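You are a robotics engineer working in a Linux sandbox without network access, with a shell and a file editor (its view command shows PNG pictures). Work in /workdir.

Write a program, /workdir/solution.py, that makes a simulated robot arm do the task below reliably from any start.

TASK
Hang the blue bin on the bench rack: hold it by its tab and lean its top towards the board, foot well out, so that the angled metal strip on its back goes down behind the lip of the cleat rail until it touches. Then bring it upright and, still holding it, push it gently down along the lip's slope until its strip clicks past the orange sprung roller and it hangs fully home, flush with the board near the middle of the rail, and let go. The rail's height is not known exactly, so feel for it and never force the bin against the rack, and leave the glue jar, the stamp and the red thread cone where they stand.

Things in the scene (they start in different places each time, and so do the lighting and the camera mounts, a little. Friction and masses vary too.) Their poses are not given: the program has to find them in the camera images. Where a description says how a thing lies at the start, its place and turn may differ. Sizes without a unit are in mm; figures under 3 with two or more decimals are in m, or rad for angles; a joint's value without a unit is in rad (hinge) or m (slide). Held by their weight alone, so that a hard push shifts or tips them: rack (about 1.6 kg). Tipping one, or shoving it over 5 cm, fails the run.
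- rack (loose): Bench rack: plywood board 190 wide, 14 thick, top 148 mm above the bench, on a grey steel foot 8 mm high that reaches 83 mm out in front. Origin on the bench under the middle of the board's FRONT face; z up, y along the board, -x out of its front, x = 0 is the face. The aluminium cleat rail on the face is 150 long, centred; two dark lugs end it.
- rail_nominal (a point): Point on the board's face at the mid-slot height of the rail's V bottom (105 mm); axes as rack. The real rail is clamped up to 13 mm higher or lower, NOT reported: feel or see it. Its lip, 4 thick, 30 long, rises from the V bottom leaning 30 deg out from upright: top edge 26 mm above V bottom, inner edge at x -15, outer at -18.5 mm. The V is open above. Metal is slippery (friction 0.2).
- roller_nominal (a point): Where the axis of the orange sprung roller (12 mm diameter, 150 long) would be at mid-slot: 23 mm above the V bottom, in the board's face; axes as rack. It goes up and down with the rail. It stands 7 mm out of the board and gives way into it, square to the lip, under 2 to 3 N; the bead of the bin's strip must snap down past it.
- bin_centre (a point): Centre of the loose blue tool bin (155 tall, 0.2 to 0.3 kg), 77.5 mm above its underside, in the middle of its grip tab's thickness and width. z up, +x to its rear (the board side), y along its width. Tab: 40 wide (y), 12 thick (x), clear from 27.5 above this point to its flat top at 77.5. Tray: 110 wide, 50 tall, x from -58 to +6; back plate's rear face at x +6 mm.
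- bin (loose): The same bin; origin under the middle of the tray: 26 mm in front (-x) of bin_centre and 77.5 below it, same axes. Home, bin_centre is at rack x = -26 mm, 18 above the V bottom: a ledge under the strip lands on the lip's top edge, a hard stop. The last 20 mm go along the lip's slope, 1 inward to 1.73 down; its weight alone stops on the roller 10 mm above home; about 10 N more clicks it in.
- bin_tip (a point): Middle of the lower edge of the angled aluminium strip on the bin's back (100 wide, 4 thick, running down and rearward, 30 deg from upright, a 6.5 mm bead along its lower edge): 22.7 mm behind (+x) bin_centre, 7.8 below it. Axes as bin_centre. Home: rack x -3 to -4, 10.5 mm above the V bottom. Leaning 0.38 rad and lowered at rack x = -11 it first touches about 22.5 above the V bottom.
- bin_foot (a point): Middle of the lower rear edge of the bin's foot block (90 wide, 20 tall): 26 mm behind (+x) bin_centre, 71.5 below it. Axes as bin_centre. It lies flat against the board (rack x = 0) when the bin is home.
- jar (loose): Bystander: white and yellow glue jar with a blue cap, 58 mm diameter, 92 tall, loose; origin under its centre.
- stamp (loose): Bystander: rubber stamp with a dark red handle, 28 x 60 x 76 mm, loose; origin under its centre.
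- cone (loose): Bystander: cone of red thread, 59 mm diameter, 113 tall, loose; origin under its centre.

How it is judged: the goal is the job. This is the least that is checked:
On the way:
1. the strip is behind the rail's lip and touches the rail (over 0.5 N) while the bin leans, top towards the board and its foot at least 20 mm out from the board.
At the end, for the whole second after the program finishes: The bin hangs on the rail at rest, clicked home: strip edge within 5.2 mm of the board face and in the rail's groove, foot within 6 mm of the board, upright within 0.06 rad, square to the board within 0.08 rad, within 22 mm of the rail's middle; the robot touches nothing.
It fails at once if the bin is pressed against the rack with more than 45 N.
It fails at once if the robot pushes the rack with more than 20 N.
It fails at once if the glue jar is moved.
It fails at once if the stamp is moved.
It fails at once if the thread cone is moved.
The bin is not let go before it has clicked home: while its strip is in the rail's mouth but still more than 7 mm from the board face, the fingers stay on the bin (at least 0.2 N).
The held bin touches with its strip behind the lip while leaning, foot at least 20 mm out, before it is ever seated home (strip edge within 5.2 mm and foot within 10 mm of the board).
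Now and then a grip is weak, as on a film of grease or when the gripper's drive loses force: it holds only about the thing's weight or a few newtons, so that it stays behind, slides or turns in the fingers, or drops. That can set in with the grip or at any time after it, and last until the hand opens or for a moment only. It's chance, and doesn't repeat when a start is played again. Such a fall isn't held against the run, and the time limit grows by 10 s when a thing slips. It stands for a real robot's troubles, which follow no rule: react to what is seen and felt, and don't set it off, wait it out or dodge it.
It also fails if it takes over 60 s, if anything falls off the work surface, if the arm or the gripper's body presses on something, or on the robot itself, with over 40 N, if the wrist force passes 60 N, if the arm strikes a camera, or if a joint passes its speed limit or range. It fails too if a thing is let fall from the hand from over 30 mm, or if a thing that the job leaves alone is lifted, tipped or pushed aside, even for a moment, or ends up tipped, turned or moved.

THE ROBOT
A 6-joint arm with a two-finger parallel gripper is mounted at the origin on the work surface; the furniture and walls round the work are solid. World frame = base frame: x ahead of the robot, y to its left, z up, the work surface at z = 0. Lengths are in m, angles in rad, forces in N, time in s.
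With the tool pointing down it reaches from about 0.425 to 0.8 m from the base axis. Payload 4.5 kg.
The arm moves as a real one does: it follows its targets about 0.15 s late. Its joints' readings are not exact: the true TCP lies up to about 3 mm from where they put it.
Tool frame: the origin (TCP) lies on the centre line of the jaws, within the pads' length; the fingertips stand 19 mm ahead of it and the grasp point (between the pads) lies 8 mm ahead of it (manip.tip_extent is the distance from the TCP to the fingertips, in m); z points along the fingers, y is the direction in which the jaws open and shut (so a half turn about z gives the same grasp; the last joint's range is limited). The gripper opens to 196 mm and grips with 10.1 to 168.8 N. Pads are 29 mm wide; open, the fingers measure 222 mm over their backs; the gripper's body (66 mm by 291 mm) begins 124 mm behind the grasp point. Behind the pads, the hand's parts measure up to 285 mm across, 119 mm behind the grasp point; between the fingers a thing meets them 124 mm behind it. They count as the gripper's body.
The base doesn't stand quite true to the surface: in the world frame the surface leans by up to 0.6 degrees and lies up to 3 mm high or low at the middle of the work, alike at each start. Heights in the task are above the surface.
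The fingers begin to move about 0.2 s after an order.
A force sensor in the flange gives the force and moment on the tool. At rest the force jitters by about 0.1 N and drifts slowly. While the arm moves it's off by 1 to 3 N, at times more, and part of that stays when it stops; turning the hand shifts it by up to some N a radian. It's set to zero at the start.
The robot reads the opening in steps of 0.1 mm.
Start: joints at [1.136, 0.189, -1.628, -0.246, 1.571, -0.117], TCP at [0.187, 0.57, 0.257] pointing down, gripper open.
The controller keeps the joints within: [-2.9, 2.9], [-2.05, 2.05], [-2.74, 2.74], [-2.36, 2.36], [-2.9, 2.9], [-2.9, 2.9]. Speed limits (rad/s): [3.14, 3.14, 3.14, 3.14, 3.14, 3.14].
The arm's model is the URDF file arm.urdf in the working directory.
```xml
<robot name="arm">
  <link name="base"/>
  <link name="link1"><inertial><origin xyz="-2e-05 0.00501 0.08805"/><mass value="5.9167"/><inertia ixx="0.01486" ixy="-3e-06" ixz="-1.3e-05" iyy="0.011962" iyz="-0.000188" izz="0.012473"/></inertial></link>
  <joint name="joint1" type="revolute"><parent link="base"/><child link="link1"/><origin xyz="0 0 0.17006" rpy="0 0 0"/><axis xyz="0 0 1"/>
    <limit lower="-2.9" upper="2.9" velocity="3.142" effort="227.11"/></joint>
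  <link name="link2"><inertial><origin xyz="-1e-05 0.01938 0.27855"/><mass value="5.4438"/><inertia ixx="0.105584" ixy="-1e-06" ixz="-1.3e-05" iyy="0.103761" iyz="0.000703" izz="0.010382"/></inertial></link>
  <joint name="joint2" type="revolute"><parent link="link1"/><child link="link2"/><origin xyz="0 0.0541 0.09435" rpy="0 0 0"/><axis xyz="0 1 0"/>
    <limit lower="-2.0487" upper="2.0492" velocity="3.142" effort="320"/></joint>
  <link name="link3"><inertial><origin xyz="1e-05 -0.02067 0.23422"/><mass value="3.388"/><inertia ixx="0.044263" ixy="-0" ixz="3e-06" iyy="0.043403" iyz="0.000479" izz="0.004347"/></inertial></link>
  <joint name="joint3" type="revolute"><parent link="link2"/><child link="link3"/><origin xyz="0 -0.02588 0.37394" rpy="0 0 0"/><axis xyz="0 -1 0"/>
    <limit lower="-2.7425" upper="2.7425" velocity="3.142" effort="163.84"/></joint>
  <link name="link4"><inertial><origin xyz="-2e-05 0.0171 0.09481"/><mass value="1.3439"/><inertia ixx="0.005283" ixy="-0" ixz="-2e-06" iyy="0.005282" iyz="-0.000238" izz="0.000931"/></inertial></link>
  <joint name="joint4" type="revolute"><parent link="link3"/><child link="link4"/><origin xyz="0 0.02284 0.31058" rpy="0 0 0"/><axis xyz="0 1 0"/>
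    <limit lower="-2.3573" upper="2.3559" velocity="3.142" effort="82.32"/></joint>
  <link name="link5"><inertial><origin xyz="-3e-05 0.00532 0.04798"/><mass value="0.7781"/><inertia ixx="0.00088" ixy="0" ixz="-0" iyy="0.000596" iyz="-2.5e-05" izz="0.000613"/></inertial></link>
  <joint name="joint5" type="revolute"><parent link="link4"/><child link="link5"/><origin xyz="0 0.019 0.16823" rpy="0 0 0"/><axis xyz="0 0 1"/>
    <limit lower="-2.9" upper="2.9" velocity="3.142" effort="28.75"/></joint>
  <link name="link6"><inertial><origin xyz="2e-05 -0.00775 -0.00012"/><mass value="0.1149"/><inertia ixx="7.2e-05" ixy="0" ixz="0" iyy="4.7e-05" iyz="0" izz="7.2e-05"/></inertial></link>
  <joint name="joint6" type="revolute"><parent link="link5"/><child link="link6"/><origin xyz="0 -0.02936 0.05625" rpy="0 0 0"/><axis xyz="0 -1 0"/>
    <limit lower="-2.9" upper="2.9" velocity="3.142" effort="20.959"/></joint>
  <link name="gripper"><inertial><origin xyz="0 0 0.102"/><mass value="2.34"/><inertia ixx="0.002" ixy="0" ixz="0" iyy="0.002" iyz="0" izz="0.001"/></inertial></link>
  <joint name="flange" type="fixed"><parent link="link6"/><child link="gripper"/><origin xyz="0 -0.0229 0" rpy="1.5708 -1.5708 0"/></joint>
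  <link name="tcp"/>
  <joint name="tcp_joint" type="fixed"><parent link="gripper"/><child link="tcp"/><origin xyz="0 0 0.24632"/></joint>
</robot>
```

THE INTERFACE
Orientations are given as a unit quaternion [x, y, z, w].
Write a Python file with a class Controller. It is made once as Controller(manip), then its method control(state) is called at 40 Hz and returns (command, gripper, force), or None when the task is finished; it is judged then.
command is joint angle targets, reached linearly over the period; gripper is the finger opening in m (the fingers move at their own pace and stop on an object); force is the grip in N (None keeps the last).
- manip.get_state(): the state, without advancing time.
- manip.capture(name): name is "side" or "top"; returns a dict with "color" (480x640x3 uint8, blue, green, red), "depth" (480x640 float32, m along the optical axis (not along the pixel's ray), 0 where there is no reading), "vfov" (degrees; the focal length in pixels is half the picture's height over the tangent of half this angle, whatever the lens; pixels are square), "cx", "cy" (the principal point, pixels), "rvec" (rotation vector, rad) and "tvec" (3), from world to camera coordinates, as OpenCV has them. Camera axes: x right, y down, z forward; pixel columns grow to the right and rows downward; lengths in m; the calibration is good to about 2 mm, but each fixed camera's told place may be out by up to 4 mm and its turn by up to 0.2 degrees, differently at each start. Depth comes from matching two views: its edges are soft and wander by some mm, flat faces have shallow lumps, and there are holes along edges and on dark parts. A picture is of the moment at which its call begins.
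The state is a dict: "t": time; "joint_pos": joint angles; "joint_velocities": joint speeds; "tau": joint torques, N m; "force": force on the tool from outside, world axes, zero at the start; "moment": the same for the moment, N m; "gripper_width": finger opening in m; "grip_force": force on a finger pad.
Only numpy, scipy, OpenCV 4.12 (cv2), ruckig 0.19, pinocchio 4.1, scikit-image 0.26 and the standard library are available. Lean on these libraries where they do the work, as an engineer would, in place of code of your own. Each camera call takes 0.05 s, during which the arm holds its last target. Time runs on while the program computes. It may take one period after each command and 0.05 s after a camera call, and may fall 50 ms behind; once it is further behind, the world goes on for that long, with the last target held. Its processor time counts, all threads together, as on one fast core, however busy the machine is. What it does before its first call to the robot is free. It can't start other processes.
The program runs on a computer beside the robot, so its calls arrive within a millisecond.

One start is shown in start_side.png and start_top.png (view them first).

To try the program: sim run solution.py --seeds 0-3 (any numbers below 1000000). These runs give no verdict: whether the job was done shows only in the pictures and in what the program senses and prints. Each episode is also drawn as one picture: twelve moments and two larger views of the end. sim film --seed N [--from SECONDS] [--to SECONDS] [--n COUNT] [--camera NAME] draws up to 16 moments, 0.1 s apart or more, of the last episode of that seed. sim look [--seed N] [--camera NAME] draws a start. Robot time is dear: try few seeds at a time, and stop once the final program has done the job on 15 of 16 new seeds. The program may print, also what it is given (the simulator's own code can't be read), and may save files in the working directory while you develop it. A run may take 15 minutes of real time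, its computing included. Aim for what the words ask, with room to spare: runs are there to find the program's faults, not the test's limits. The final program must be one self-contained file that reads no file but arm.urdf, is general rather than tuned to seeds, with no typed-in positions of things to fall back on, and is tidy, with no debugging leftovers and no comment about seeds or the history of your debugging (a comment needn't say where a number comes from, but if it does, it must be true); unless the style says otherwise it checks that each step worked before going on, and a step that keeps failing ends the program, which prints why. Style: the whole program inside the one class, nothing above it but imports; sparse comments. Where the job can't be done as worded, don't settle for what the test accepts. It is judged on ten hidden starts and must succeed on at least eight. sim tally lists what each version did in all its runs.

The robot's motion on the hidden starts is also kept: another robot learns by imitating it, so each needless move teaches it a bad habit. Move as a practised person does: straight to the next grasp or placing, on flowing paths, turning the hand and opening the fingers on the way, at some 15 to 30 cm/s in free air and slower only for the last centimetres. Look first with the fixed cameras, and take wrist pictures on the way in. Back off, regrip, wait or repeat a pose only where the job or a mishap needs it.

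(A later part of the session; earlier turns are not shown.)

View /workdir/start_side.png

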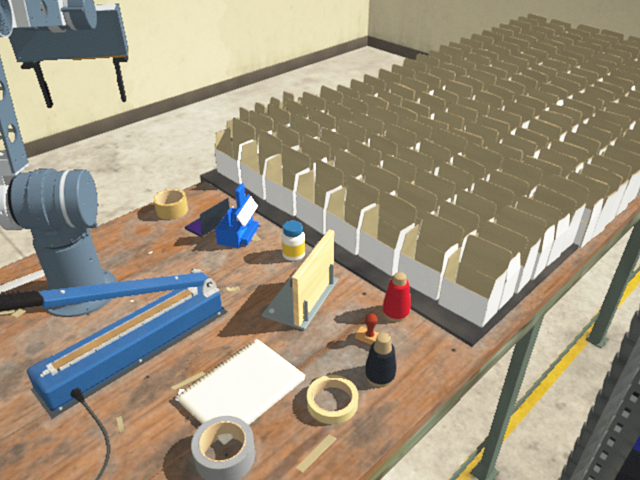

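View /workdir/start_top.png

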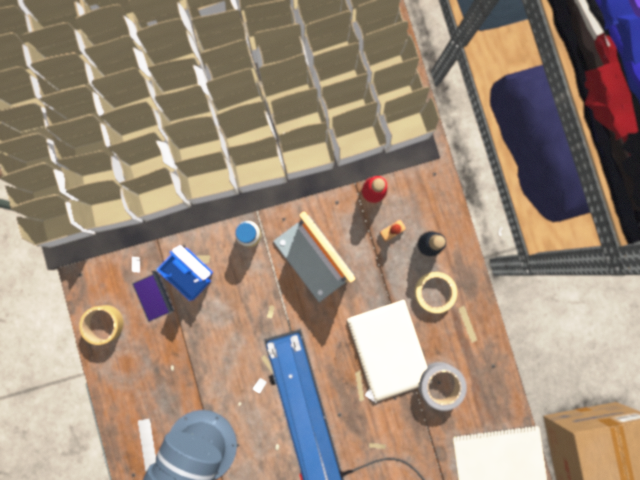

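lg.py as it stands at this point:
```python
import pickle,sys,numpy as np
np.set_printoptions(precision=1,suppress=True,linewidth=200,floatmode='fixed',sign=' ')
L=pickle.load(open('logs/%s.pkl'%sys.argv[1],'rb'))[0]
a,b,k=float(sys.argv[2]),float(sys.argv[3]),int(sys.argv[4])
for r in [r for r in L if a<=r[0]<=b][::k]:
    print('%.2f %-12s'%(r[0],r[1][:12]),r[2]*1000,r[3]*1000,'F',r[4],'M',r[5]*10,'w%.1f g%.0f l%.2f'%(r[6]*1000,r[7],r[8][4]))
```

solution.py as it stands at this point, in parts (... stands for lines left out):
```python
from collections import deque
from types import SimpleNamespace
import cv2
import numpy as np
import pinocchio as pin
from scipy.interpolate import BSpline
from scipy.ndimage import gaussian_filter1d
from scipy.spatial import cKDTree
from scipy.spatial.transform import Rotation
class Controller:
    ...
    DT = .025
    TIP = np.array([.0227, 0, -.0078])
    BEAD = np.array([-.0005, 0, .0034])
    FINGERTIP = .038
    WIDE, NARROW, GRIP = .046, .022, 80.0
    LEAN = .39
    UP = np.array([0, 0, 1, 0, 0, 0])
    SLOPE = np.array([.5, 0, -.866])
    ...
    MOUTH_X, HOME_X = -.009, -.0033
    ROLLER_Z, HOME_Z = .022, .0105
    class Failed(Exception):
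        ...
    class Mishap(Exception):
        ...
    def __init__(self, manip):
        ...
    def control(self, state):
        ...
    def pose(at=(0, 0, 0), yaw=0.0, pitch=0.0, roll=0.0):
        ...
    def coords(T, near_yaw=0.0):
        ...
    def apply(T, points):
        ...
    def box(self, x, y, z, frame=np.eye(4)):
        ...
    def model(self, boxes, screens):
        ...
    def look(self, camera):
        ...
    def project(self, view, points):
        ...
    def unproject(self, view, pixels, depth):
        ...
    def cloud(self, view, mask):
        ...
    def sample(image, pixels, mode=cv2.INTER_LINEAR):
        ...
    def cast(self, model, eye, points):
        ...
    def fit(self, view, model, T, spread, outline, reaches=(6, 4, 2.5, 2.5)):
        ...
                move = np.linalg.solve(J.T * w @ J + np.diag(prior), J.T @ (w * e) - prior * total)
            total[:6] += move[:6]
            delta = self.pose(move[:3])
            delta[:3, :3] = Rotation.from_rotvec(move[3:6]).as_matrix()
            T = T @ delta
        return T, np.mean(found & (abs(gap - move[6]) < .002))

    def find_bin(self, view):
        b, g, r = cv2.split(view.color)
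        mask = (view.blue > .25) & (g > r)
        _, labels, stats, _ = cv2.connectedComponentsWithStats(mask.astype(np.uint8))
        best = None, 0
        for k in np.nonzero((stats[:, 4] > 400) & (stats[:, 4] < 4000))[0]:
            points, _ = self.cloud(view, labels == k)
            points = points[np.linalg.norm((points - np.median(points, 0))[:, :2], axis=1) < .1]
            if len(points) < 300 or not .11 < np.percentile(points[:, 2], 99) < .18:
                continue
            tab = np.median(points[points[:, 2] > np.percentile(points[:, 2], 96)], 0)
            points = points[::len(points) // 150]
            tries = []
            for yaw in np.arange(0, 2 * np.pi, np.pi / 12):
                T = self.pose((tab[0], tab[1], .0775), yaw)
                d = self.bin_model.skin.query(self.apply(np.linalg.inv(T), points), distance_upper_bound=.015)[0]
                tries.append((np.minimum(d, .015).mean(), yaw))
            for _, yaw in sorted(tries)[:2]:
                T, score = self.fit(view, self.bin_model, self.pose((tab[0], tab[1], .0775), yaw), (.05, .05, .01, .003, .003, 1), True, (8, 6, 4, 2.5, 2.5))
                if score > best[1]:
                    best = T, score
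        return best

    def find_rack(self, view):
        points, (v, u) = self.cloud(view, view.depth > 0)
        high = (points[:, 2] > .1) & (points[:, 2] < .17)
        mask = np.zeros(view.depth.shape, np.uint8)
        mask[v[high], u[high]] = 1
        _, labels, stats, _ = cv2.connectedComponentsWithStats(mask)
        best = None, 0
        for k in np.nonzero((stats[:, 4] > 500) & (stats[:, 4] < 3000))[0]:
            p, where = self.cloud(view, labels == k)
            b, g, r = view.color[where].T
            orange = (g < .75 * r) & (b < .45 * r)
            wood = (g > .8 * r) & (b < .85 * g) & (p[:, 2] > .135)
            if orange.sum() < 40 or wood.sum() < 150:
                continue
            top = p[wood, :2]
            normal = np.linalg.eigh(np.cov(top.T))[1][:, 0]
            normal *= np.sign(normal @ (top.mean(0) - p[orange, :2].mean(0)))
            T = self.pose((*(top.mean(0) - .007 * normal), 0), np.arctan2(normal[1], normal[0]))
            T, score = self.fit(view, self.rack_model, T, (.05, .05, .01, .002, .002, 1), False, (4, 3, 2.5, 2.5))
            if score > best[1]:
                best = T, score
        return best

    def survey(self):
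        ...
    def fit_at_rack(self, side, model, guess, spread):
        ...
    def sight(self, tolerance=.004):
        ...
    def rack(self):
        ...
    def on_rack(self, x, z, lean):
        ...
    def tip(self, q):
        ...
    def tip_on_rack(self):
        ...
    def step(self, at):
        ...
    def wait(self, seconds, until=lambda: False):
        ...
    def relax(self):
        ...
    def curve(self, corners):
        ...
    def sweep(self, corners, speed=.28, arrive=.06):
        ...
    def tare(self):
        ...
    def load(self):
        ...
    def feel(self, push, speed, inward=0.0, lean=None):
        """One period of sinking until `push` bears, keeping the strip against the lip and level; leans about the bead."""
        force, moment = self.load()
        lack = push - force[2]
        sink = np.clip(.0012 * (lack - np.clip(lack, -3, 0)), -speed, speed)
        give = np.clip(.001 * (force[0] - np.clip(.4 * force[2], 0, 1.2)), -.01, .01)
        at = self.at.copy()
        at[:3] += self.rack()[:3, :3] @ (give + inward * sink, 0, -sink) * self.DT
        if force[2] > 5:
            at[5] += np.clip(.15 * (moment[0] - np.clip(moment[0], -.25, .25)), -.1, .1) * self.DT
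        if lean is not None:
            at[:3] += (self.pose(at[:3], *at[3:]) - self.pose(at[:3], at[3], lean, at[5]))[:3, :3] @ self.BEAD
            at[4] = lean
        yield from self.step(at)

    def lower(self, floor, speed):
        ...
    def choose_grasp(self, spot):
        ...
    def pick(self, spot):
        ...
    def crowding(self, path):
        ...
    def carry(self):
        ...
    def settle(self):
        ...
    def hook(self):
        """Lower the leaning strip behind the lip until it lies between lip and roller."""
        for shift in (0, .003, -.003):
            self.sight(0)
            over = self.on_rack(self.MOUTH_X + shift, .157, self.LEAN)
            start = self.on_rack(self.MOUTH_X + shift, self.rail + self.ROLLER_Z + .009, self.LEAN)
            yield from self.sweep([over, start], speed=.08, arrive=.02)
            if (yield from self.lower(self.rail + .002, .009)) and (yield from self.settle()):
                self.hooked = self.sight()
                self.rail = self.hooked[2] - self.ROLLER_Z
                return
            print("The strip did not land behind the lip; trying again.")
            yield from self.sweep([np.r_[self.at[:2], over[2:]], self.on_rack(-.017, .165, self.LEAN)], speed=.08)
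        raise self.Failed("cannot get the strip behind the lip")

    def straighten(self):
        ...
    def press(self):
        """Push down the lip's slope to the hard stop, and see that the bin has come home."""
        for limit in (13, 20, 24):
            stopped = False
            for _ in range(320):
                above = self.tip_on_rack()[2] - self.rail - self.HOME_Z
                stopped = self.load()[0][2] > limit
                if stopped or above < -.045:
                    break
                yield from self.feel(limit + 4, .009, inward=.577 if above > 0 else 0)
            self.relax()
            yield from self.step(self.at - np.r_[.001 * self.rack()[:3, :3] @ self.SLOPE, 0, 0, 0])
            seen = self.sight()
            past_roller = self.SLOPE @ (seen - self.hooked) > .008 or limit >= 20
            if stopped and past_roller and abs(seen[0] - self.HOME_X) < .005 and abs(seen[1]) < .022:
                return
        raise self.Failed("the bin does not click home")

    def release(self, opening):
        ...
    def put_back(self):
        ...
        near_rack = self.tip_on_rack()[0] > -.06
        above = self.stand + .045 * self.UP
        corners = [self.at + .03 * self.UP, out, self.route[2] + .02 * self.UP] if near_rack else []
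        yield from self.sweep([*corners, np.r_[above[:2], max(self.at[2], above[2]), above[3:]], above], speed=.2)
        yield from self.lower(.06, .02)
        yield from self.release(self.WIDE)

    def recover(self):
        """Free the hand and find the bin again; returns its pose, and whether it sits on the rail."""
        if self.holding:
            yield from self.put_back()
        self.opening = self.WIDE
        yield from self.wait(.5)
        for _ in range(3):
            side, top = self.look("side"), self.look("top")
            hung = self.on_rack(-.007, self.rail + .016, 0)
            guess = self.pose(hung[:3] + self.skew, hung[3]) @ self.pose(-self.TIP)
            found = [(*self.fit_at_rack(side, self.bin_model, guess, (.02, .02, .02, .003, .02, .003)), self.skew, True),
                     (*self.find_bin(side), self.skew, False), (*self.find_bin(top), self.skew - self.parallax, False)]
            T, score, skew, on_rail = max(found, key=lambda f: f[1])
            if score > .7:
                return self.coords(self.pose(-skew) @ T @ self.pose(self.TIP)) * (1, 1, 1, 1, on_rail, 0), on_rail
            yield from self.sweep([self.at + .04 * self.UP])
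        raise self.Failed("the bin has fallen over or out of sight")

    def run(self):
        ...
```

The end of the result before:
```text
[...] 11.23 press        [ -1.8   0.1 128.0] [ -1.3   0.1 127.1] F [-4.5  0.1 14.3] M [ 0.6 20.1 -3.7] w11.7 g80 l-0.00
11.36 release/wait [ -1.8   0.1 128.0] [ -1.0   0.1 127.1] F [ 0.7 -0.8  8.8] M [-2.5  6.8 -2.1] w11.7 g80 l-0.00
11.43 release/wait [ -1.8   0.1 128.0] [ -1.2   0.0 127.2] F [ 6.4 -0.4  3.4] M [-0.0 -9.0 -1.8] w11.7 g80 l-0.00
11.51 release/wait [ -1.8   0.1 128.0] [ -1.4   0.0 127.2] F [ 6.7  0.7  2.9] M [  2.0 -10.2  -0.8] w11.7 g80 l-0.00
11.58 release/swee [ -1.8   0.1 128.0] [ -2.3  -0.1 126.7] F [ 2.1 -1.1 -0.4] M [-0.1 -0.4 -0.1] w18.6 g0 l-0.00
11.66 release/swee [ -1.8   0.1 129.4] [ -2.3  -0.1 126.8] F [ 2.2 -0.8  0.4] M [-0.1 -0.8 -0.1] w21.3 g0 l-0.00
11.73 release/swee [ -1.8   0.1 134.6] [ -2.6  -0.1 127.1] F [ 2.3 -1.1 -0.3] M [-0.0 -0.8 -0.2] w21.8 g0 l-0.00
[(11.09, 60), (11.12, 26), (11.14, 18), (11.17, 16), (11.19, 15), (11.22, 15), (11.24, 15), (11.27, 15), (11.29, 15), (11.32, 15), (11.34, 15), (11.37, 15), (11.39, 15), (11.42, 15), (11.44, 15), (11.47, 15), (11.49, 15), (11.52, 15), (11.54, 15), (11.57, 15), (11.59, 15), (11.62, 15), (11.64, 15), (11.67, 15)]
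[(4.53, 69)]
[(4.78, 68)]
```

```bash
cd /workdir; python3 - <<'E'
s=open('solution.py').read()
a="        sink = np.clip(.0012 * (lack - np.clip(lack, -3, 0)), -speed, speed)\n"
s=s.replace(a,"        sink = speed if force[2] < .7 else np.clip(.0012 * (lack - np.clip(lack, -3, 0)), -speed, speed)\n")
open('solution.py','w').write(s)
E
cat > inj.sh <<'E'
#!/bin/bash
# inj.sh name phase delay opening seed
cat solution.py devtail.txt > dev_$1.py
cat >> dev_$1.py <<EOF

Dev = Controller
class Controller(Dev):
    t0=None; done=False; o=$4
    def control(s, st):
        r=super().control(st)
        if r is None: return r
        if s.t0 is None and s.phase().startswith('$2'): s.t0=st['t']
        if s.t0 is not None and not s.done and st['t']>s.t0+$3:
            if r[1]>0: s.done=True
            elif s.o>.0125 and st['t']>s.t0+$3+.3: s.done=True
            else: return r[0],s.o,r[2] if s.o>.0125 else 10.1
        return r
EOF
sim run dev_$1.py --seeds $5 > out_$1.txt 2>&1
E
chmod +x inj.sh; ./inj.sh a carry 0.7 .014 10; ./inj.sh b carry 1.2 .014 11;  ./inj.sh c carry 1.6 .014 12; ./inj.sh d hook 0.6 .014 13; cat out_[a-d].txt
```

```text
seed 10: ran (18.19 s, 0.09 s of it while the program computed)
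  peaks (forces smoothed over 0.04 s; joint_speed as a share of its limit): {'wrist_N': 15.25, 'joint_speed': 0.32}
  printed:
    logs/9cc9e8.pkl
    Mishap: the tab slid out of the fingers
      see 10.4 [100] slip [-2.6 -2.1  0.4] kin [-20.8  -0.4 165.4] seen [-25.1  -3.  164.9] z-rail 60.8 roll 0.000
      see 12.9 [93] slip [0. 0. 0.] kin [-10.   -0.2 126.7] seen [ -9.4  -1.  127.1] z-rail 23.0 roll 0.000
      see 15.9 [99] slip [0. 0. 0.] kin [ -0.8   0.4 114.7] seen [ -2.1   0.4 115.3] z-rail 10.2 roll 0.001
    0.0 pick, 4.3 carry, 5.6 recover, 6.1 pick, 8.2 carry, 10.4 hook, 12.9 straighten, 14.3 press, 15.9 release, 16.9  | min grip 0.0
seed 10 drawn, picture: /workdir/pics/film_21_10.png
1 run
seed 11: ran (10.67 s, 0.1 s of it while the program computed)
  peaks (forces smoothed over 0.04 s; joint_speed as a share of its limit): {'wrist_N': 4.04, 'joint_speed': 0.41}
  printed:
    logs/e7a05e.pkl
    Mishap: the bin has turned in the fingers
    Mishap: the tab slid out of the fingers
    Stopped: the bin has fallen over or out of sight
    0.0 pick, 5.0 carry, 6.7 recover, 9.4  | min grip 0.0
seed 11 drawn, picture: /workdir/pics/film_22_11.png
1 run
seed 12: ran (18.12 s, 0.07 s of it while the program computed)
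  peaks (forces smoothed over 0.04 s; joint_speed as a share of its limit): {'wrist_N': 12.88, 'joint_speed': 0.64}
  printed:
    logs/571991.pkl
    Mishap: the tab slid out of the fingers
      see 10.0 [92] slip [-1.3 -2.3  0.1] kin [-20.3  -0.3 164.9] seen [-24.3  -1.6 164.1] z-rail 47.1 roll 0.000
      see 12.8 [99] slip [ 0.  0. -0.] kin [-10.3  -0.  136.1] seen [-10.7   1.6 135.5] z-rail 18.5 roll 0.000
      see 15.8 [95] slip [ 0.  0. -0.] kin [  0.2   0.1 124.2] seen [ -2.7   0.7 124.6] z-rail 11.1 roll -0.000
    0.0 pick, 4.2 carry, 6.4 recover, 6.9 pick, 8.6 carry, 10.0 hook, 12.8 straighten, 14.3 press, 15.8 release, 16.8  | min grip 0.0
seed 12 drawn, picture: /workdir/pics/film_23_12.png
1 run
seed 13: ran (15.42 s, 0.1 s of it while the program computed)
  peaks (forces smoothed over 0.04 s; joint_speed as a share of its limit): {'wrist_N': 17.74, 'joint_speed': 0.51}
  printed:
    logs/2773ad.pkl
      see 7.9 [87] slip [ 0.3 -2.2  0.3] kin [-20.2  -0.3 165.3] seen [-23.4  -0.  164.2] z-rail 57.9 roll 0.000
      see 9.9 [90] slip [  1.4 -13.1   0.4] kin [ -8.5  -0.1 136.1] seen [-10.7   1.3 122.8] z-rail 16.4 roll 0.000
      see 12.5 [92] slip [0. 0. 0.] kin [ -4.4   1.9 115.8] seen [ -6.8   1.6 116.6] z-rail 15.8 roll 0.001
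      see 13.1 [97] slip [0. 0. 0.] kin [ -2.9   2.5 114.5] seen [ -7.8   2.5 115. ] z-rail 14.2 roll 0.002
    0.0 pick, 4.8 carry, 7.9 hook, 9.9 straighten, 11.4 press, 13.1 release, 14.1  | min grip 0.0020750387920998037
seed 13 drawn, picture: /workdir/pics/film_24_13.png
1 run
```

```bash
cd /workdir; sim film --seed 11 --from 6.2 --to 9.4 --n 12; sim film --seed 12 --from 5.8 --to 10 --n 12; python3 lg.py 2773ad 8.4 13.8 3
```

View /workdir/pics/film_22_11.png

View /workdir/pics/film_24_13.png

```text
picture: /workdir/pics/part_0_11.png
picture: /workdir/pics/part_1_12.png
8.40 hook/sweep   [ -9.1   0.0 141.0] [-10.6   0.5 149.4] F [ 5.9  3.7 -3.4] M [ -0.2 -14.1  -1.8] w11.7 g80 l0.39
8.47 hook/sweep   [ -9.0   0.0 138.8] [ -9.8   0.2 145.1] F [ 5.7  3.8 -3.7] M [ -0.2 -14.0  -1.6] w11.7 g80 l0.39
8.55 hook/sweep   [ -9.0   0.0 137.5] [ -9.4   0.2 141.9] F [ 5.8  4.1 -3.7] M [ -0.1 -13.8  -1.7] w11.7 g80 l0.39
8.62 hook/sweep   [ -9.0   0.0 137.3] [ -9.2   0.1 139.6] F [ 6.3  3.4 -3.5] M [ -0.2 -13.8  -1.9] w11.7 g80 l0.39
8.70 hook/lower   [ -9.0   0.0 136.7] [ -9.1   0.1 138.2] F [ 6.4  3.6 -3.4] M [ -0.0 -13.6  -1.8] w11.7 g80 l0.39
8.78 hook/settle/ [ -9.0   0.0 136.4] [ -9.0   0.1 137.6] F [ 4.8  3.7 -1.1] M [-0.3 -7.0 -2.1] w13.5 g1 l0.39
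8.85 hook/settle/ [ -9.2  -0.0 136.3] [ -9.0   0.1 137.1] F [ 5.0  4.0 -0.4] M [ 0.1 -7.6 -2.0] w13.9 g1 l0.39
8.93 hook/settle/ [ -9.4  -0.0 136.3] [ -8.9   0.1 136.8] F [ 4.7  3.6 -0.6] M [-0.0 -7.6 -1.9] w14.0 g1 l0.39
9.00 hook/settle/ [ -9.5  -0.0 136.3] [ -9.1   0.1 136.4] F [ 4.9  4.0 -0.6] M [ 0.0 -8.0 -2.0] w14.0 g0 l0.39
9.07 hook/settle/ [ -9.5  -0.0 136.2] [ -8.3  -0.1 136.4] F [ 7.5  4.2  1.2] M [ -1.0 -12.6  -1.7] w11.7 g79 l0.39
9.15 hook/settle/ [ -9.4  -0.0 136.2] [ -8.4  -0.1 136.3] F [ 8.5  4.1  2.2] M [  0.9 -16.5  -2.3] w11.7 g79 l0.39
9.22 hook/settle/ [ -9.3  -0.0 136.2] [ -8.5  -0.2 136.3] F [ 8.8  4.2  2.4] M [  1.2 -17.6  -2.3] w11.7 g79 l0.39
9.30 hook/settle/ [ -9.2  -0.0 136.2] [ -8.5  -0.2 136.3] F [ 9.1  4.2  2.2] M [  1.2 -17.6  -2.4] w11.7 g79 l0.39
9.38 hook/settle/ [ -9.0  -0.0 136.2] [ -8.5  -0.2 136.3] F [ 9.1  4.4  2.4] M [  1.2 -17.9  -2.3] w11.7 g79 l0.39
9.45 hook/settle/ [ -8.9  -0.0 136.2] [ -8.5  -0.2 136.3] F [ 9.1  3.8  2.4] M [  0.5 -18.4  -2.1] w11.7 g79 l0.39
9.53 hook/settle/ [ -8.7  -0.0 136.2] [ -8.6  -0.2 136.3] F [ 10.2   4.1   3.3] M [  0.8 -20.4  -2.1] w11.7 g79 l0.39
9.60 hook/settle/ [ -8.5  -0.0 136.2] [ -8.8  -0.2 136.3] F [10.7  4.5 -0.7] M [  1.8 -26.2  -2.4] w11.7 g79 l0.39
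9.68 hook/settle/ [ -8.3  -0.0 136.2] [ -8.9  -0.2 136.3] F [ 9.6  4.1 -0.3] M [  0.6 -22.7  -2.0] w11.7 g79 l0.39
9.75 hook/settle/ [ -8.1  -0.0 136.2] [ -8.8  -0.2 136.3] F [ 8.9  3.6  0.5] M [ -1.4 -19.0  -1.6] w11.7 g79 l0.39
9.82 hook/settle/ [ -8.0  -0.0 136.2] [ -8.7  -0.2 136.3] F [ 8.0  3.1  1.3] M [ -2.6 -15.4  -1.3] w11.7 g79 l0.39
9.90 hook/settle/ [ -7.9  -0.0 136.2] [ -8.6  -0.1 136.2] F [ 7.4  3.6  1.0] M [ -2.4 -14.0  -1.5] w11.7 g79 l0.39
10.03 straighten/f [-10.1   1.4 122.9] [-10.6   1.3 122.7] F [ 7.0  3.3  0.5] M [ -2.2 -12.9  -1.3] w11.7 g79 l0.39
10.10 straighten/f [-10.1   1.4 122.9] [-10.5   1.3 122.7] F [ 6.6  3.4  0.4] M [ -2.2 -12.6  -1.3] w11.7 g79 l0.38
10.18 straighten/f [-10.1   1.4 122.9] [-10.5   1.4 122.5] F [ 7.4  3.8  0.2] M [ -0.9 -14.3  -1.6] w11.7 g79 l0.37
10.25 straighten/f [-10.0   1.4 122.8] [-10.2   1.5 122.1] F [ 7.5  3.8  0.4] M [ -1.2 -14.6  -1.4] w11.7 g79 l0.36
10.32 straighten/f [ -9.9   1.4 122.8] [-10.2   1.4 122.0] F [ 7.1  3.9 -1.3] M [  0.5 -15.0  -1.6] w11.7 g79 l0.34
10.40 straighten/f [ -9.8   1.4 122.8] [-10.2   1.4 122.0] F [ 7.7  3.8 -0.9] M [  1.0 -15.7  -1.8] w11.7 g79 l0.31
10.47 straighten/f [ -9.6   1.4 122.8] [-10.1   1.4 122.0] F [ 8.0  4.0 -1.1] M [  0.7 -14.8  -1.8] w11.7 g79 l0.29
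10.55 straighten/f [ -9.4   1.4 122.8] [ -9.9   1.4 121.9] F [ 7.5  3.7 -0.7] M [  0.6 -13.7  -1.8] w11.7 g79 l0.26
10.62 straighten/f [ -9.3   1.4 122.8] [ -9.8   1.4 121.9] F [ 7.4  4.2 -1.7] M [  0.3 -12.4  -1.8] w11.7 g79 l0.22
10.70 straighten/f [ -9.1   1.4 122.7] [ -9.7   1.4 121.8] F [ 6.4  4.3 -0.9] M [  0.2 -11.0  -1.8] w11.7 g79 l0.19
10.78 straighten/f [ -9.0   1.4 122.7] [ -9.6   1.4 121.8] F [ 6.2  3.9 -2.4] M [-0.0 -9.7 -1.8] w11.7 g79 l0.16
10.85 straighten/f [ -9.0   1.4 122.7] [ -9.4   1.4 121.8] F [ 6.3  4.7 -1.4] M [ 0.0 -8.3 -2.0] w11.7 g79 l0.12
10.93 straighten/f [ -8.9   1.4 122.7] [ -9.4   1.4 121.7] F [ 5.8  3.5 -0.8] M [ 0.1 -7.4 -2.0] w11.7 g79 l0.09
11.00 straighten/f [ -8.9   1.4 122.7] [ -9.3   1.4 121.7] F [ 5.4  3.5 -1.2] M [ 0.1 -6.5 -1.8] w11.7 g79 l0.07
11.07 straighten/f [ -9.0   1.4 122.7] [ -9.3   1.4 121.7] F [ 5.3  3.3 -1.1] M [ 0.2 -6.3 -2.1] w11.7 g79 l0.04
11.15 straighten/f [ -9.0   1.4 122.7] [ -9.3   1.4 121.7] F [ 6.0  3.9 -1.7] M [ 1.1 -7.8 -2.0] w11.7 g79 l0.03
11.22 straighten/f [ -8.9   1.4 122.7] [ -9.3   1.4 121.7] F [ 6.6  4.7 -1.7] M [ 1.7 -9.4 -2.1] w11.7 g79 l0.01
11.30 straighten/f [ -8.9   1.4 122.7] [ -9.3   1.4 121.8] F [ 6.1  4.7 -1.2] M [ 1.9 -9.1 -2.0] w11.7 g79 l0.00
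11.38 straighten/f [ -8.9   1.4 122.7] [ -9.2   1.4 121.9] F [ 7.6  4.1 -1.4] M [ 1.9 -9.8 -2.1] w11.7 g79 l0.00
11.45 press/feel   [ -8.5   1.4 122.0] [ -9.1   1.4 122.0] F [ 6.7  4.0 -1.4] M [ 2.0 -8.8 -2.1] w11.7 g79 l0.00
11.53 press/feel   [ -8.2   1.4 121.3] [ -8.9   1.4 122.0] F [ 4.4  3.2  1.2] M [ 0.2 -2.0 -2.2] w11.7 g79 l0.00
11.60 press/feel   [ -8.0   1.4 120.6] [ -8.7   1.4 121.8] F [ 4.5  3.3  0.5] M [ 0.1 -1.0 -2.2] w11.7 g79 l0.00
11.68 press/feel   [ -7.8   1.4 120.0] [ -8.5   1.4 121.6] F [ 4.2  2.9 -0.0] M [-0.3  1.6 -2.2] w11.7 g79 l0.00
11.75 press/feel   [ -7.7   1.4 119.3] [ -8.3   1.5 121.2] F [ 4.0  3.2 -0.4] M [ 0.0  2.0 -2.3] w11.7 g79 l0.00
11.82 press/feel   [ -7.5   1.4 118.6] [ -7.9   1.5 120.6] F [ 4.9  3.5 -0.0] M [ 0.5  0.4 -2.1] w11.7 g79 l0.00
11.90 press/feel   [ -7.3   1.4 117.9] [ -7.6   1.6 120.0] F [ 5.4  3.8  0.3] M [ 0.5 -1.5 -2.1] w11.7 g79 l0.00
11.97 press/feel   [ -7.0   1.4 117.3] [ -7.3   1.6 119.3] F [ 5.8  3.8  0.2] M [ 0.4 -4.0 -2.0] w11.7 g79 l0.00
12.05 press/feel   [ -6.7   1.4 116.6] [ -6.9   1.6 118.7] F [ 6.8  3.7  0.4] M [ 0.2 -6.3 -2.1] w11.7 g79 l0.00
12.12 press/feel   [ -6.3   1.4 115.9] [ -6.6   1.6 118.0] F [ 7.0  3.7  0.8] M [ 0.1 -8.6 -1.9] w11.7 g79 l0.00
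12.20 press/feel   [ -5.9   1.4 115.2] [ -6.2   1.8 117.4] F [ 7.0  3.5  3.0] M [-0.5 -9.0 -2.3] w11.7 g79 l0.00
12.28 press/feel   [ -5.6   1.4 114.6] [ -5.7   1.8 116.9] F [ 6.3  3.8  5.8] M [-0.3 -5.0 -2.8] w11.7 g79 l0.00
12.35 press/feel   [ -5.3   1.4 114.0] [ -5.2   1.8 116.5] F [ 6.7  4.0  6.4] M [-0.1 -7.5 -2.5] w11.7 g79 l0.00
12.43 press/feel   [ -5.1   1.4 113.5] [ -4.6   1.9 116.1] F [ 5.2  3.6  9.5] M [-0.7  0.4 -2.9] w11.7 g79 l0.00
12.55 press/feel   [ -4.9   1.9 116.3] [ -4.3   2.0 115.7] F [ 4.8  3.3  9.1] M [-2.3  4.0 -3.2] w11.7 g79 l-0.00
12.62 press/feel   [ -4.5   1.9 115.6] [ -4.4   1.9 115.7] F [ 7.3  5.3  5.2] M [ 2.7 -2.5 -2.7] w11.7 g79 l-0.00
12.70 press/feel   [ -4.1   1.9 115.0] [ -4.4   1.9 115.7] F [ 7.4  5.2  5.2] M [ 2.7 -2.7 -2.7] w11.7 g79 l-0.00
12.78 press/feel   [ -3.8   1.9 114.3] [ -4.3   2.0 115.7] F [ 3.8  3.6  7.7] M [-1.9  7.7 -2.7] w11.7 g79 l-0.00
12.85 press/feel   [ -3.7   1.9 113.6] [ -4.0   2.0 115.5] F [ 4.2  2.6  8.1] M [-3.7  5.6 -3.3] w11.7 g80 l-0.00
12.93 press/feel   [ -3.6   1.9 112.9] [ -3.6   2.2 115.1] F [  3.0   1.6  11.5] M [-6.1 11.4 -3.6] w11.7 g80 l-0.00
13.00 press/feel   [ -3.6   1.9 112.3] [ -3.3   2.3 114.9] F [  1.2   1.8  14.8] M [-8.4 18.5 -3.8] w11.7 g80 l-0.00
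13.07 press        [ -3.4   2.5 115.5] [ -2.9   2.5 114.6] F [-0.2  1.3 18.7] M [-10.1  24.9  -3.9] w11.7 g80 l-0.01
13.20 release/wait [ -3.4   2.5 115.5] [ -2.9   2.5 114.5] F [  5.3   2.8  10.5] M [-3.7  7.3 -3.4] w11.7 g80 l-0.01
13.28 release/wait [ -3.4   2.5 115.5] [ -3.0   2.5 114.5] F [ 7.9  4.5  7.5] M [ 0.7  0.2 -3.4] w11.7 g80 l-0.01
13.35 release/wait [ -3.4   2.5 115.5] [ -3.1   2.4 114.5] F [ 8.3  5.0  6.8] M [ 2.1 -1.3 -3.2] w11.7 g80 l-0.01
13.43 release/swee [ -3.4   2.5 115.5] [ -3.8   2.1 114.1] F [ 3.8  3.9  0.0] M [ 0.5  0.4 -1.1] w18.6 g0 l-0.01
13.50 release/swee [ -3.4   2.5 116.9] [ -3.9   2.1 114.0] F [ 4.2  3.7  0.5] M [ 0.4 -0.2 -1.3] w21.3 g0 l-0.01
13.57 release/swee [ -3.4   2.5 122.1] [ -4.2   2.0 114.2] F [ 4.3  3.5  0.0] M [ 0.4 -0.1 -1.3] w21.8 g0 l-0.01
13.65 release/swee [ -3.4   2.5 131.2] [ -4.5   1.9 115.9] F [ 4.2  3.6 -1.4] M [ 0.2 -0.0 -1.2] w21.9 g0 l-0.01
13.72 release/swee [ -3.4   2.5 144.0] [ -4.3   2.0 121.2] F [ 4.1  4.2 -1.7] M [-0.1 -0.1 -1.2] w22.0 g0 l-0.01
13.80 release/swee [ -3.4   2.5 158.0] [ -4.0   2.1 130.2] F [ 4.6  3.6 -0.9] M [ 0.3 -0.1 -1.2] w22.0 g0 l-0.01
```

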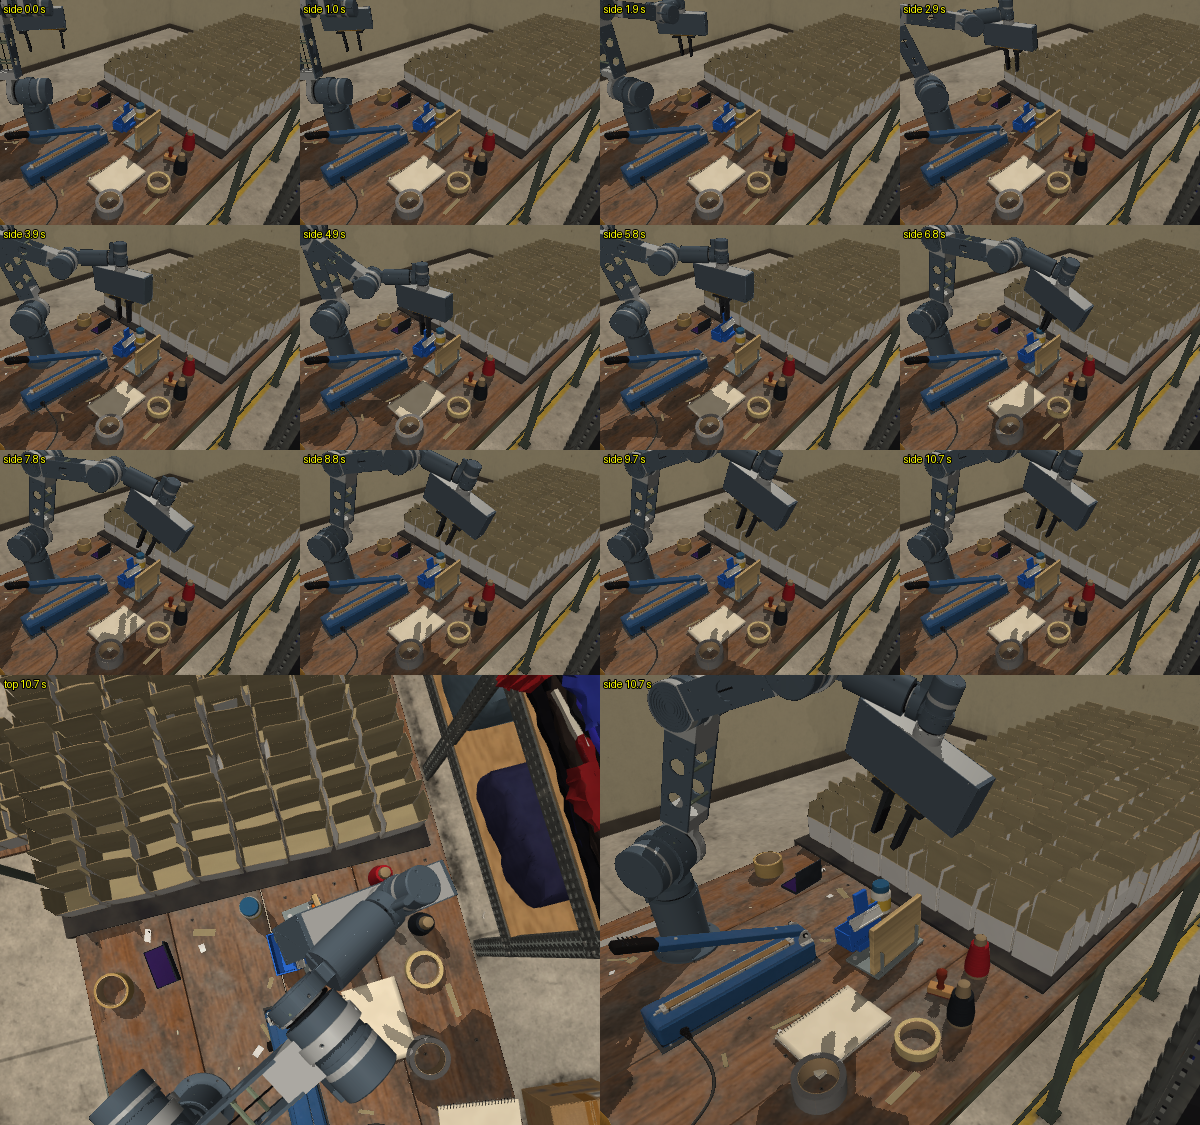

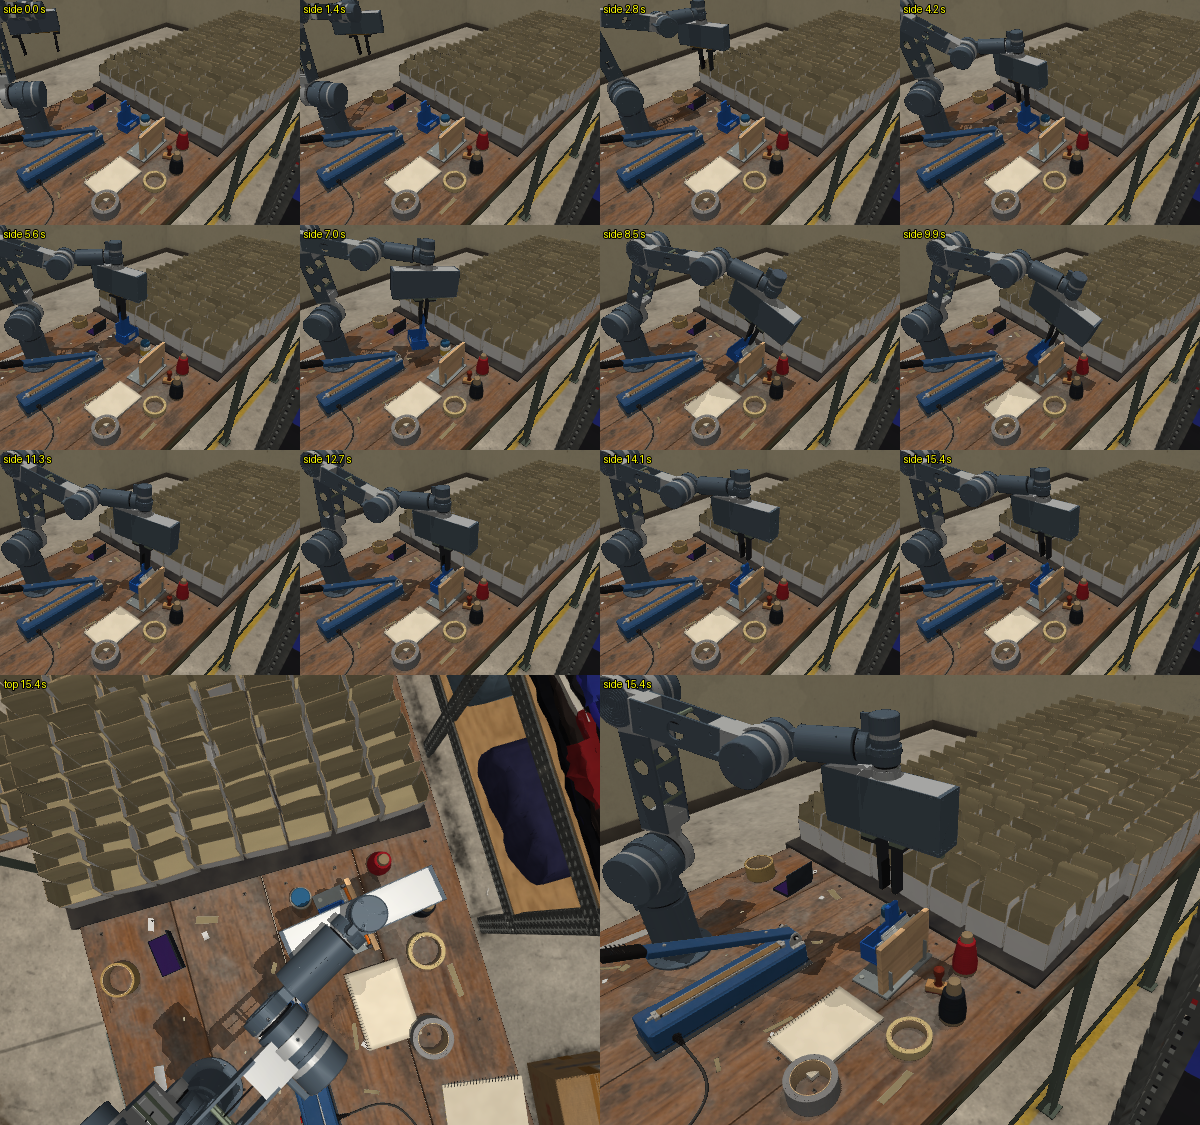

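```bash
cd /workdir; python3 - <<'E'
s=open('solution.py').read()
def rep(a,b):
    global s
    assert s.count(a)==1,(s.count(a),a); s=s.replace(a,b)
def between(a,b,new):
    global s
    i=s.index(a); j=s.index(b,i); s=s[:i]+new+s[j:]
between("    def find_bin(","    def find_rack(",'''    def find_bin(self, view, tilts=((0, 0),)):
        _, g, r = cv2.split(view.color)
        _, labels, stats, _ = cv2.connectedComponentsWithStats(((view.blue > .25) & (g > r)).astype(np.uint8))
        best = None, 0
        for k in np.nonzero((stats[:, 4] > 400) & (stats[:, 4] < 4000))[0]:
            points, _ = self.cloud(view, labels == k)
            points = points[np.linalg.norm((points - np.median(points, 0))[:, :2], axis=1) < .1]
            if len(points) < 300 or not .11 < np.percentile(points[:, 2], 99) < .18:
                continue
            tab = np.median(points[points[:, 2] > np.percentile(points[:, 2], 96)], 0)
            points = points[::len(points) // 150]
            guesses = [self.pose((tab[0], tab[1], .14), yaw, *tilt) @ self.pose((0, 0, -.0625))
                       for yaw in np.arange(0, 2 * np.pi, np.pi / 12) for tilt in tilts]
            misses = [self.bin_model.skin.query(self.apply(np.linalg.inv(T), points), distance_upper_bound=.015)[0]
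                      for T in guesses]
            give = .1 if len(tilts) > 1 else .003
            for i in np.argsort(np.minimum(misses, .015).mean(1))[:1 + len(tilts)]:
                T, score = self.fit(view, self.bin_model, guesses[i], (.05, .05, .01, give, give, 1), True, (8, 6, 4, 2.5, 2.5))
                if score > best[1]:
                    best = T, score
        return best

''')
between("    def recover(","    def run(",'''    def find_fallen(self):
        """The loose bin, standing, hanging on the rail, or propped on something: its pose and whether it hangs."""
        side = self.look("side")
        hung = self.on_rack(-.007, self.rail + .016, 0)
        guess = self.pose(hung[:3] + self.skew, hung[3]) @ self.pose(-self.TIP)
        T, score = self.fit_at_rack(side, self.bin_model, guess, (.02, .02, .02, .003, .02, .003))
        if score > .75 and np.linalg.norm((T - guess)[:3, 3]) < .02:
            return self.pose(-self.skew) @ T, True
        views = (side, self.skew), (self.look("top"), self.skew - self.parallax)
        for tilts, give, good in ((((0, 0),), .003, .88), (((0, 0), (.2, 0), (-.2, 0), (0, .2), (0, -.2)), .1, .7)):
            for view, skew in views:
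                T, score = self.find_bin(view, tilts)
                if score > .3:
                    T, score = self.fit_at_rack(view, self.bin_model, T, (.02, .02, .02, give, give, .2))
                if score > good:
                    return self.pose(-skew) @ T, False
        return None, False

    def recover(self):
        if self.holding:
            yield from self.put_back()
        self.opening = self.WIDE
        yield from self.wait(.5)
        for _ in range(3):
            T, on_rail = self.find_fallen()
            if T is not None:
                return self.coords(T @ self.pose(self.TIP)), on_rail
            yield from self.sweep([np.r_[self.at[:3] + (0, 0, .04), self.at[3], 0, 0]])
        raise self.Failed("the bin has fallen over or out of sight")

''')
rep("                self.rail = self.hooked[2] - self.ROLLER_Z\n","")
rep("above = self.tip_on_rack()[2] - self.rail - self.HOME_Z","above = self.tip_on_rack()[2] - (self.hooked[2] - self.ROLLER_Z + self.HOME_Z)")
between("            past_roller =","                return\n        raise self.Failed(\"the bin does not click",'''            travel = self.SLOPE @ (seen - self.hooked)
            short = self.SLOPE @ ((self.HOME_X, 0, self.rail + self.HOME_Z) - seen)
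            if stopped and (travel > .008 or limit >= 20 and short < .007) and abs(seen[1]) < .022:
''')
open('solution.py','w').write(s)
E
cat > t5.py <<'E'
import pickle,sys,cv2,numpy as np,types,time
from solution import Controller
np.set_printoptions(precision=1,suppress=True,linewidth=200)
for n in sys.argv[1:]:
    L,S,R=pickle.load(open('logs/%s.pkl'%n,'rb'))
    p=Controller(types.SimpleNamespace())
    for t,c,v in S:
        v.color=v.color.astype(np.float32); b,_,r=cv2.split(v.color); v.blue=(b-r)/(b+r+30)
    it=iter(S); p.look=lambda c:next(it)[2]; print('start',p.survey()*1000)
    ims=[]
    for i,(t,c,v) in enumerate(S):
        if i>1 and c=='side' and i+1<len(S) and S[i+1][1]=='top':
            it=iter(S[i:]); f=p.fit_at_rack
            def g(*a):
                r=f(*a); print('   ',round(r[1],2),p.coords(r[0])*1000); return r
            p.fit_at_rack=g; t0=time.time(); T,h=p.find_fallen(); print(t,h,None if T is None else p.coords(T)*1000,time.time()-t0); p.fit_at_rack=f
            if T is not None:
                im=cv2.resize(v.color.astype(np.uint8),None,fx=4,fy=4,interpolation=cv2.INTER_CUBIC); u=(p.project(v,p.apply(T,p.bin_model.edges)+p.skew)*4+1.5).astype(int)
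                for a in u: cv2.circle(im,tuple(a.tolist()),1,(0,255,0),-1)
                x,y=u.mean(0).astype(int); ims.append(im[y-250:y+200,x-220:x+220])
    if ims: cv2.imwrite('pics/f.png',np.hstack(ims))
E
python3 t5.py 9cc9e8 571991 e7a05e
```

View /workdir/pics/f.png

```text
start [ 475.3  -32.8   73.7 -193.5    0.     0. ]
    0.03 [  443.3  -290.7   126.4 -1111.8    -0.5     0. ]
    0.75 [ 442.9  -13.4   83.3 -257.3   -0.2    1.7]
    0.8 [ 442.3  -14.8   83.2 -248.1    1.    40.7]
6.1417 False [ 443.7  -14.9   81.8 -248.1    1.    40.7] 0.11393070220947266
start [ 426.4   13.7   70.8 1813.    -0.     0. ]
    0.03 [ 471.7 -309.9  144.4 -814.     0.5    0. ]
    0.98 [ 358.7 -233.5   78.1 -359.5    1.8    0.9]
6.9 False [ 360.7 -232.6   76.5 -359.5    1.8    0.9] 0.0298309326171875
start [  418.5  -189.     73.7 -1098.7     0.      0. ]
    0.15 [  470.4  -286.5   102.5 -1181.9    -4.3    -0.1]
    0.51 [  410.7  -228.1    87.2 -1155.5    -3.4     0.9]
    0.93 [  407.5  -230.2    90.5 -1288.6  -123.     10.3]
7.275 False [  404.7  -230.1    87.1 -1288.6  -123.     10.3] 0.09818720817565918
    0.13 [  466.9  -290.1   105.1 -1181.8    -0.9    -0.1]
    0.48 [  410.7  -228.3    86.6 -1184.9    -3.9     1.3]
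    0.99 [  407.6  -229.9    90.1 -1298.6  -108.8    17.2]
7.975 False [  404.8  -229.7    86.8 -1298.6  -108.8    17.2] 0.09316658973693848
    0.12 [  470.8  -290.8   106.  -1181.9     1.3    -0.1]
    0.48 [  410.2  -228.     86.8 -1172.7    -3.7     1.3]
    0.99 [  407.4  -229.9    90.2 -1295.3  -117.2    10.8]
8.675 False [  404.6  -229.7    86.9 -1295.3  -117.2    10.8] 0.09691810607910156
```

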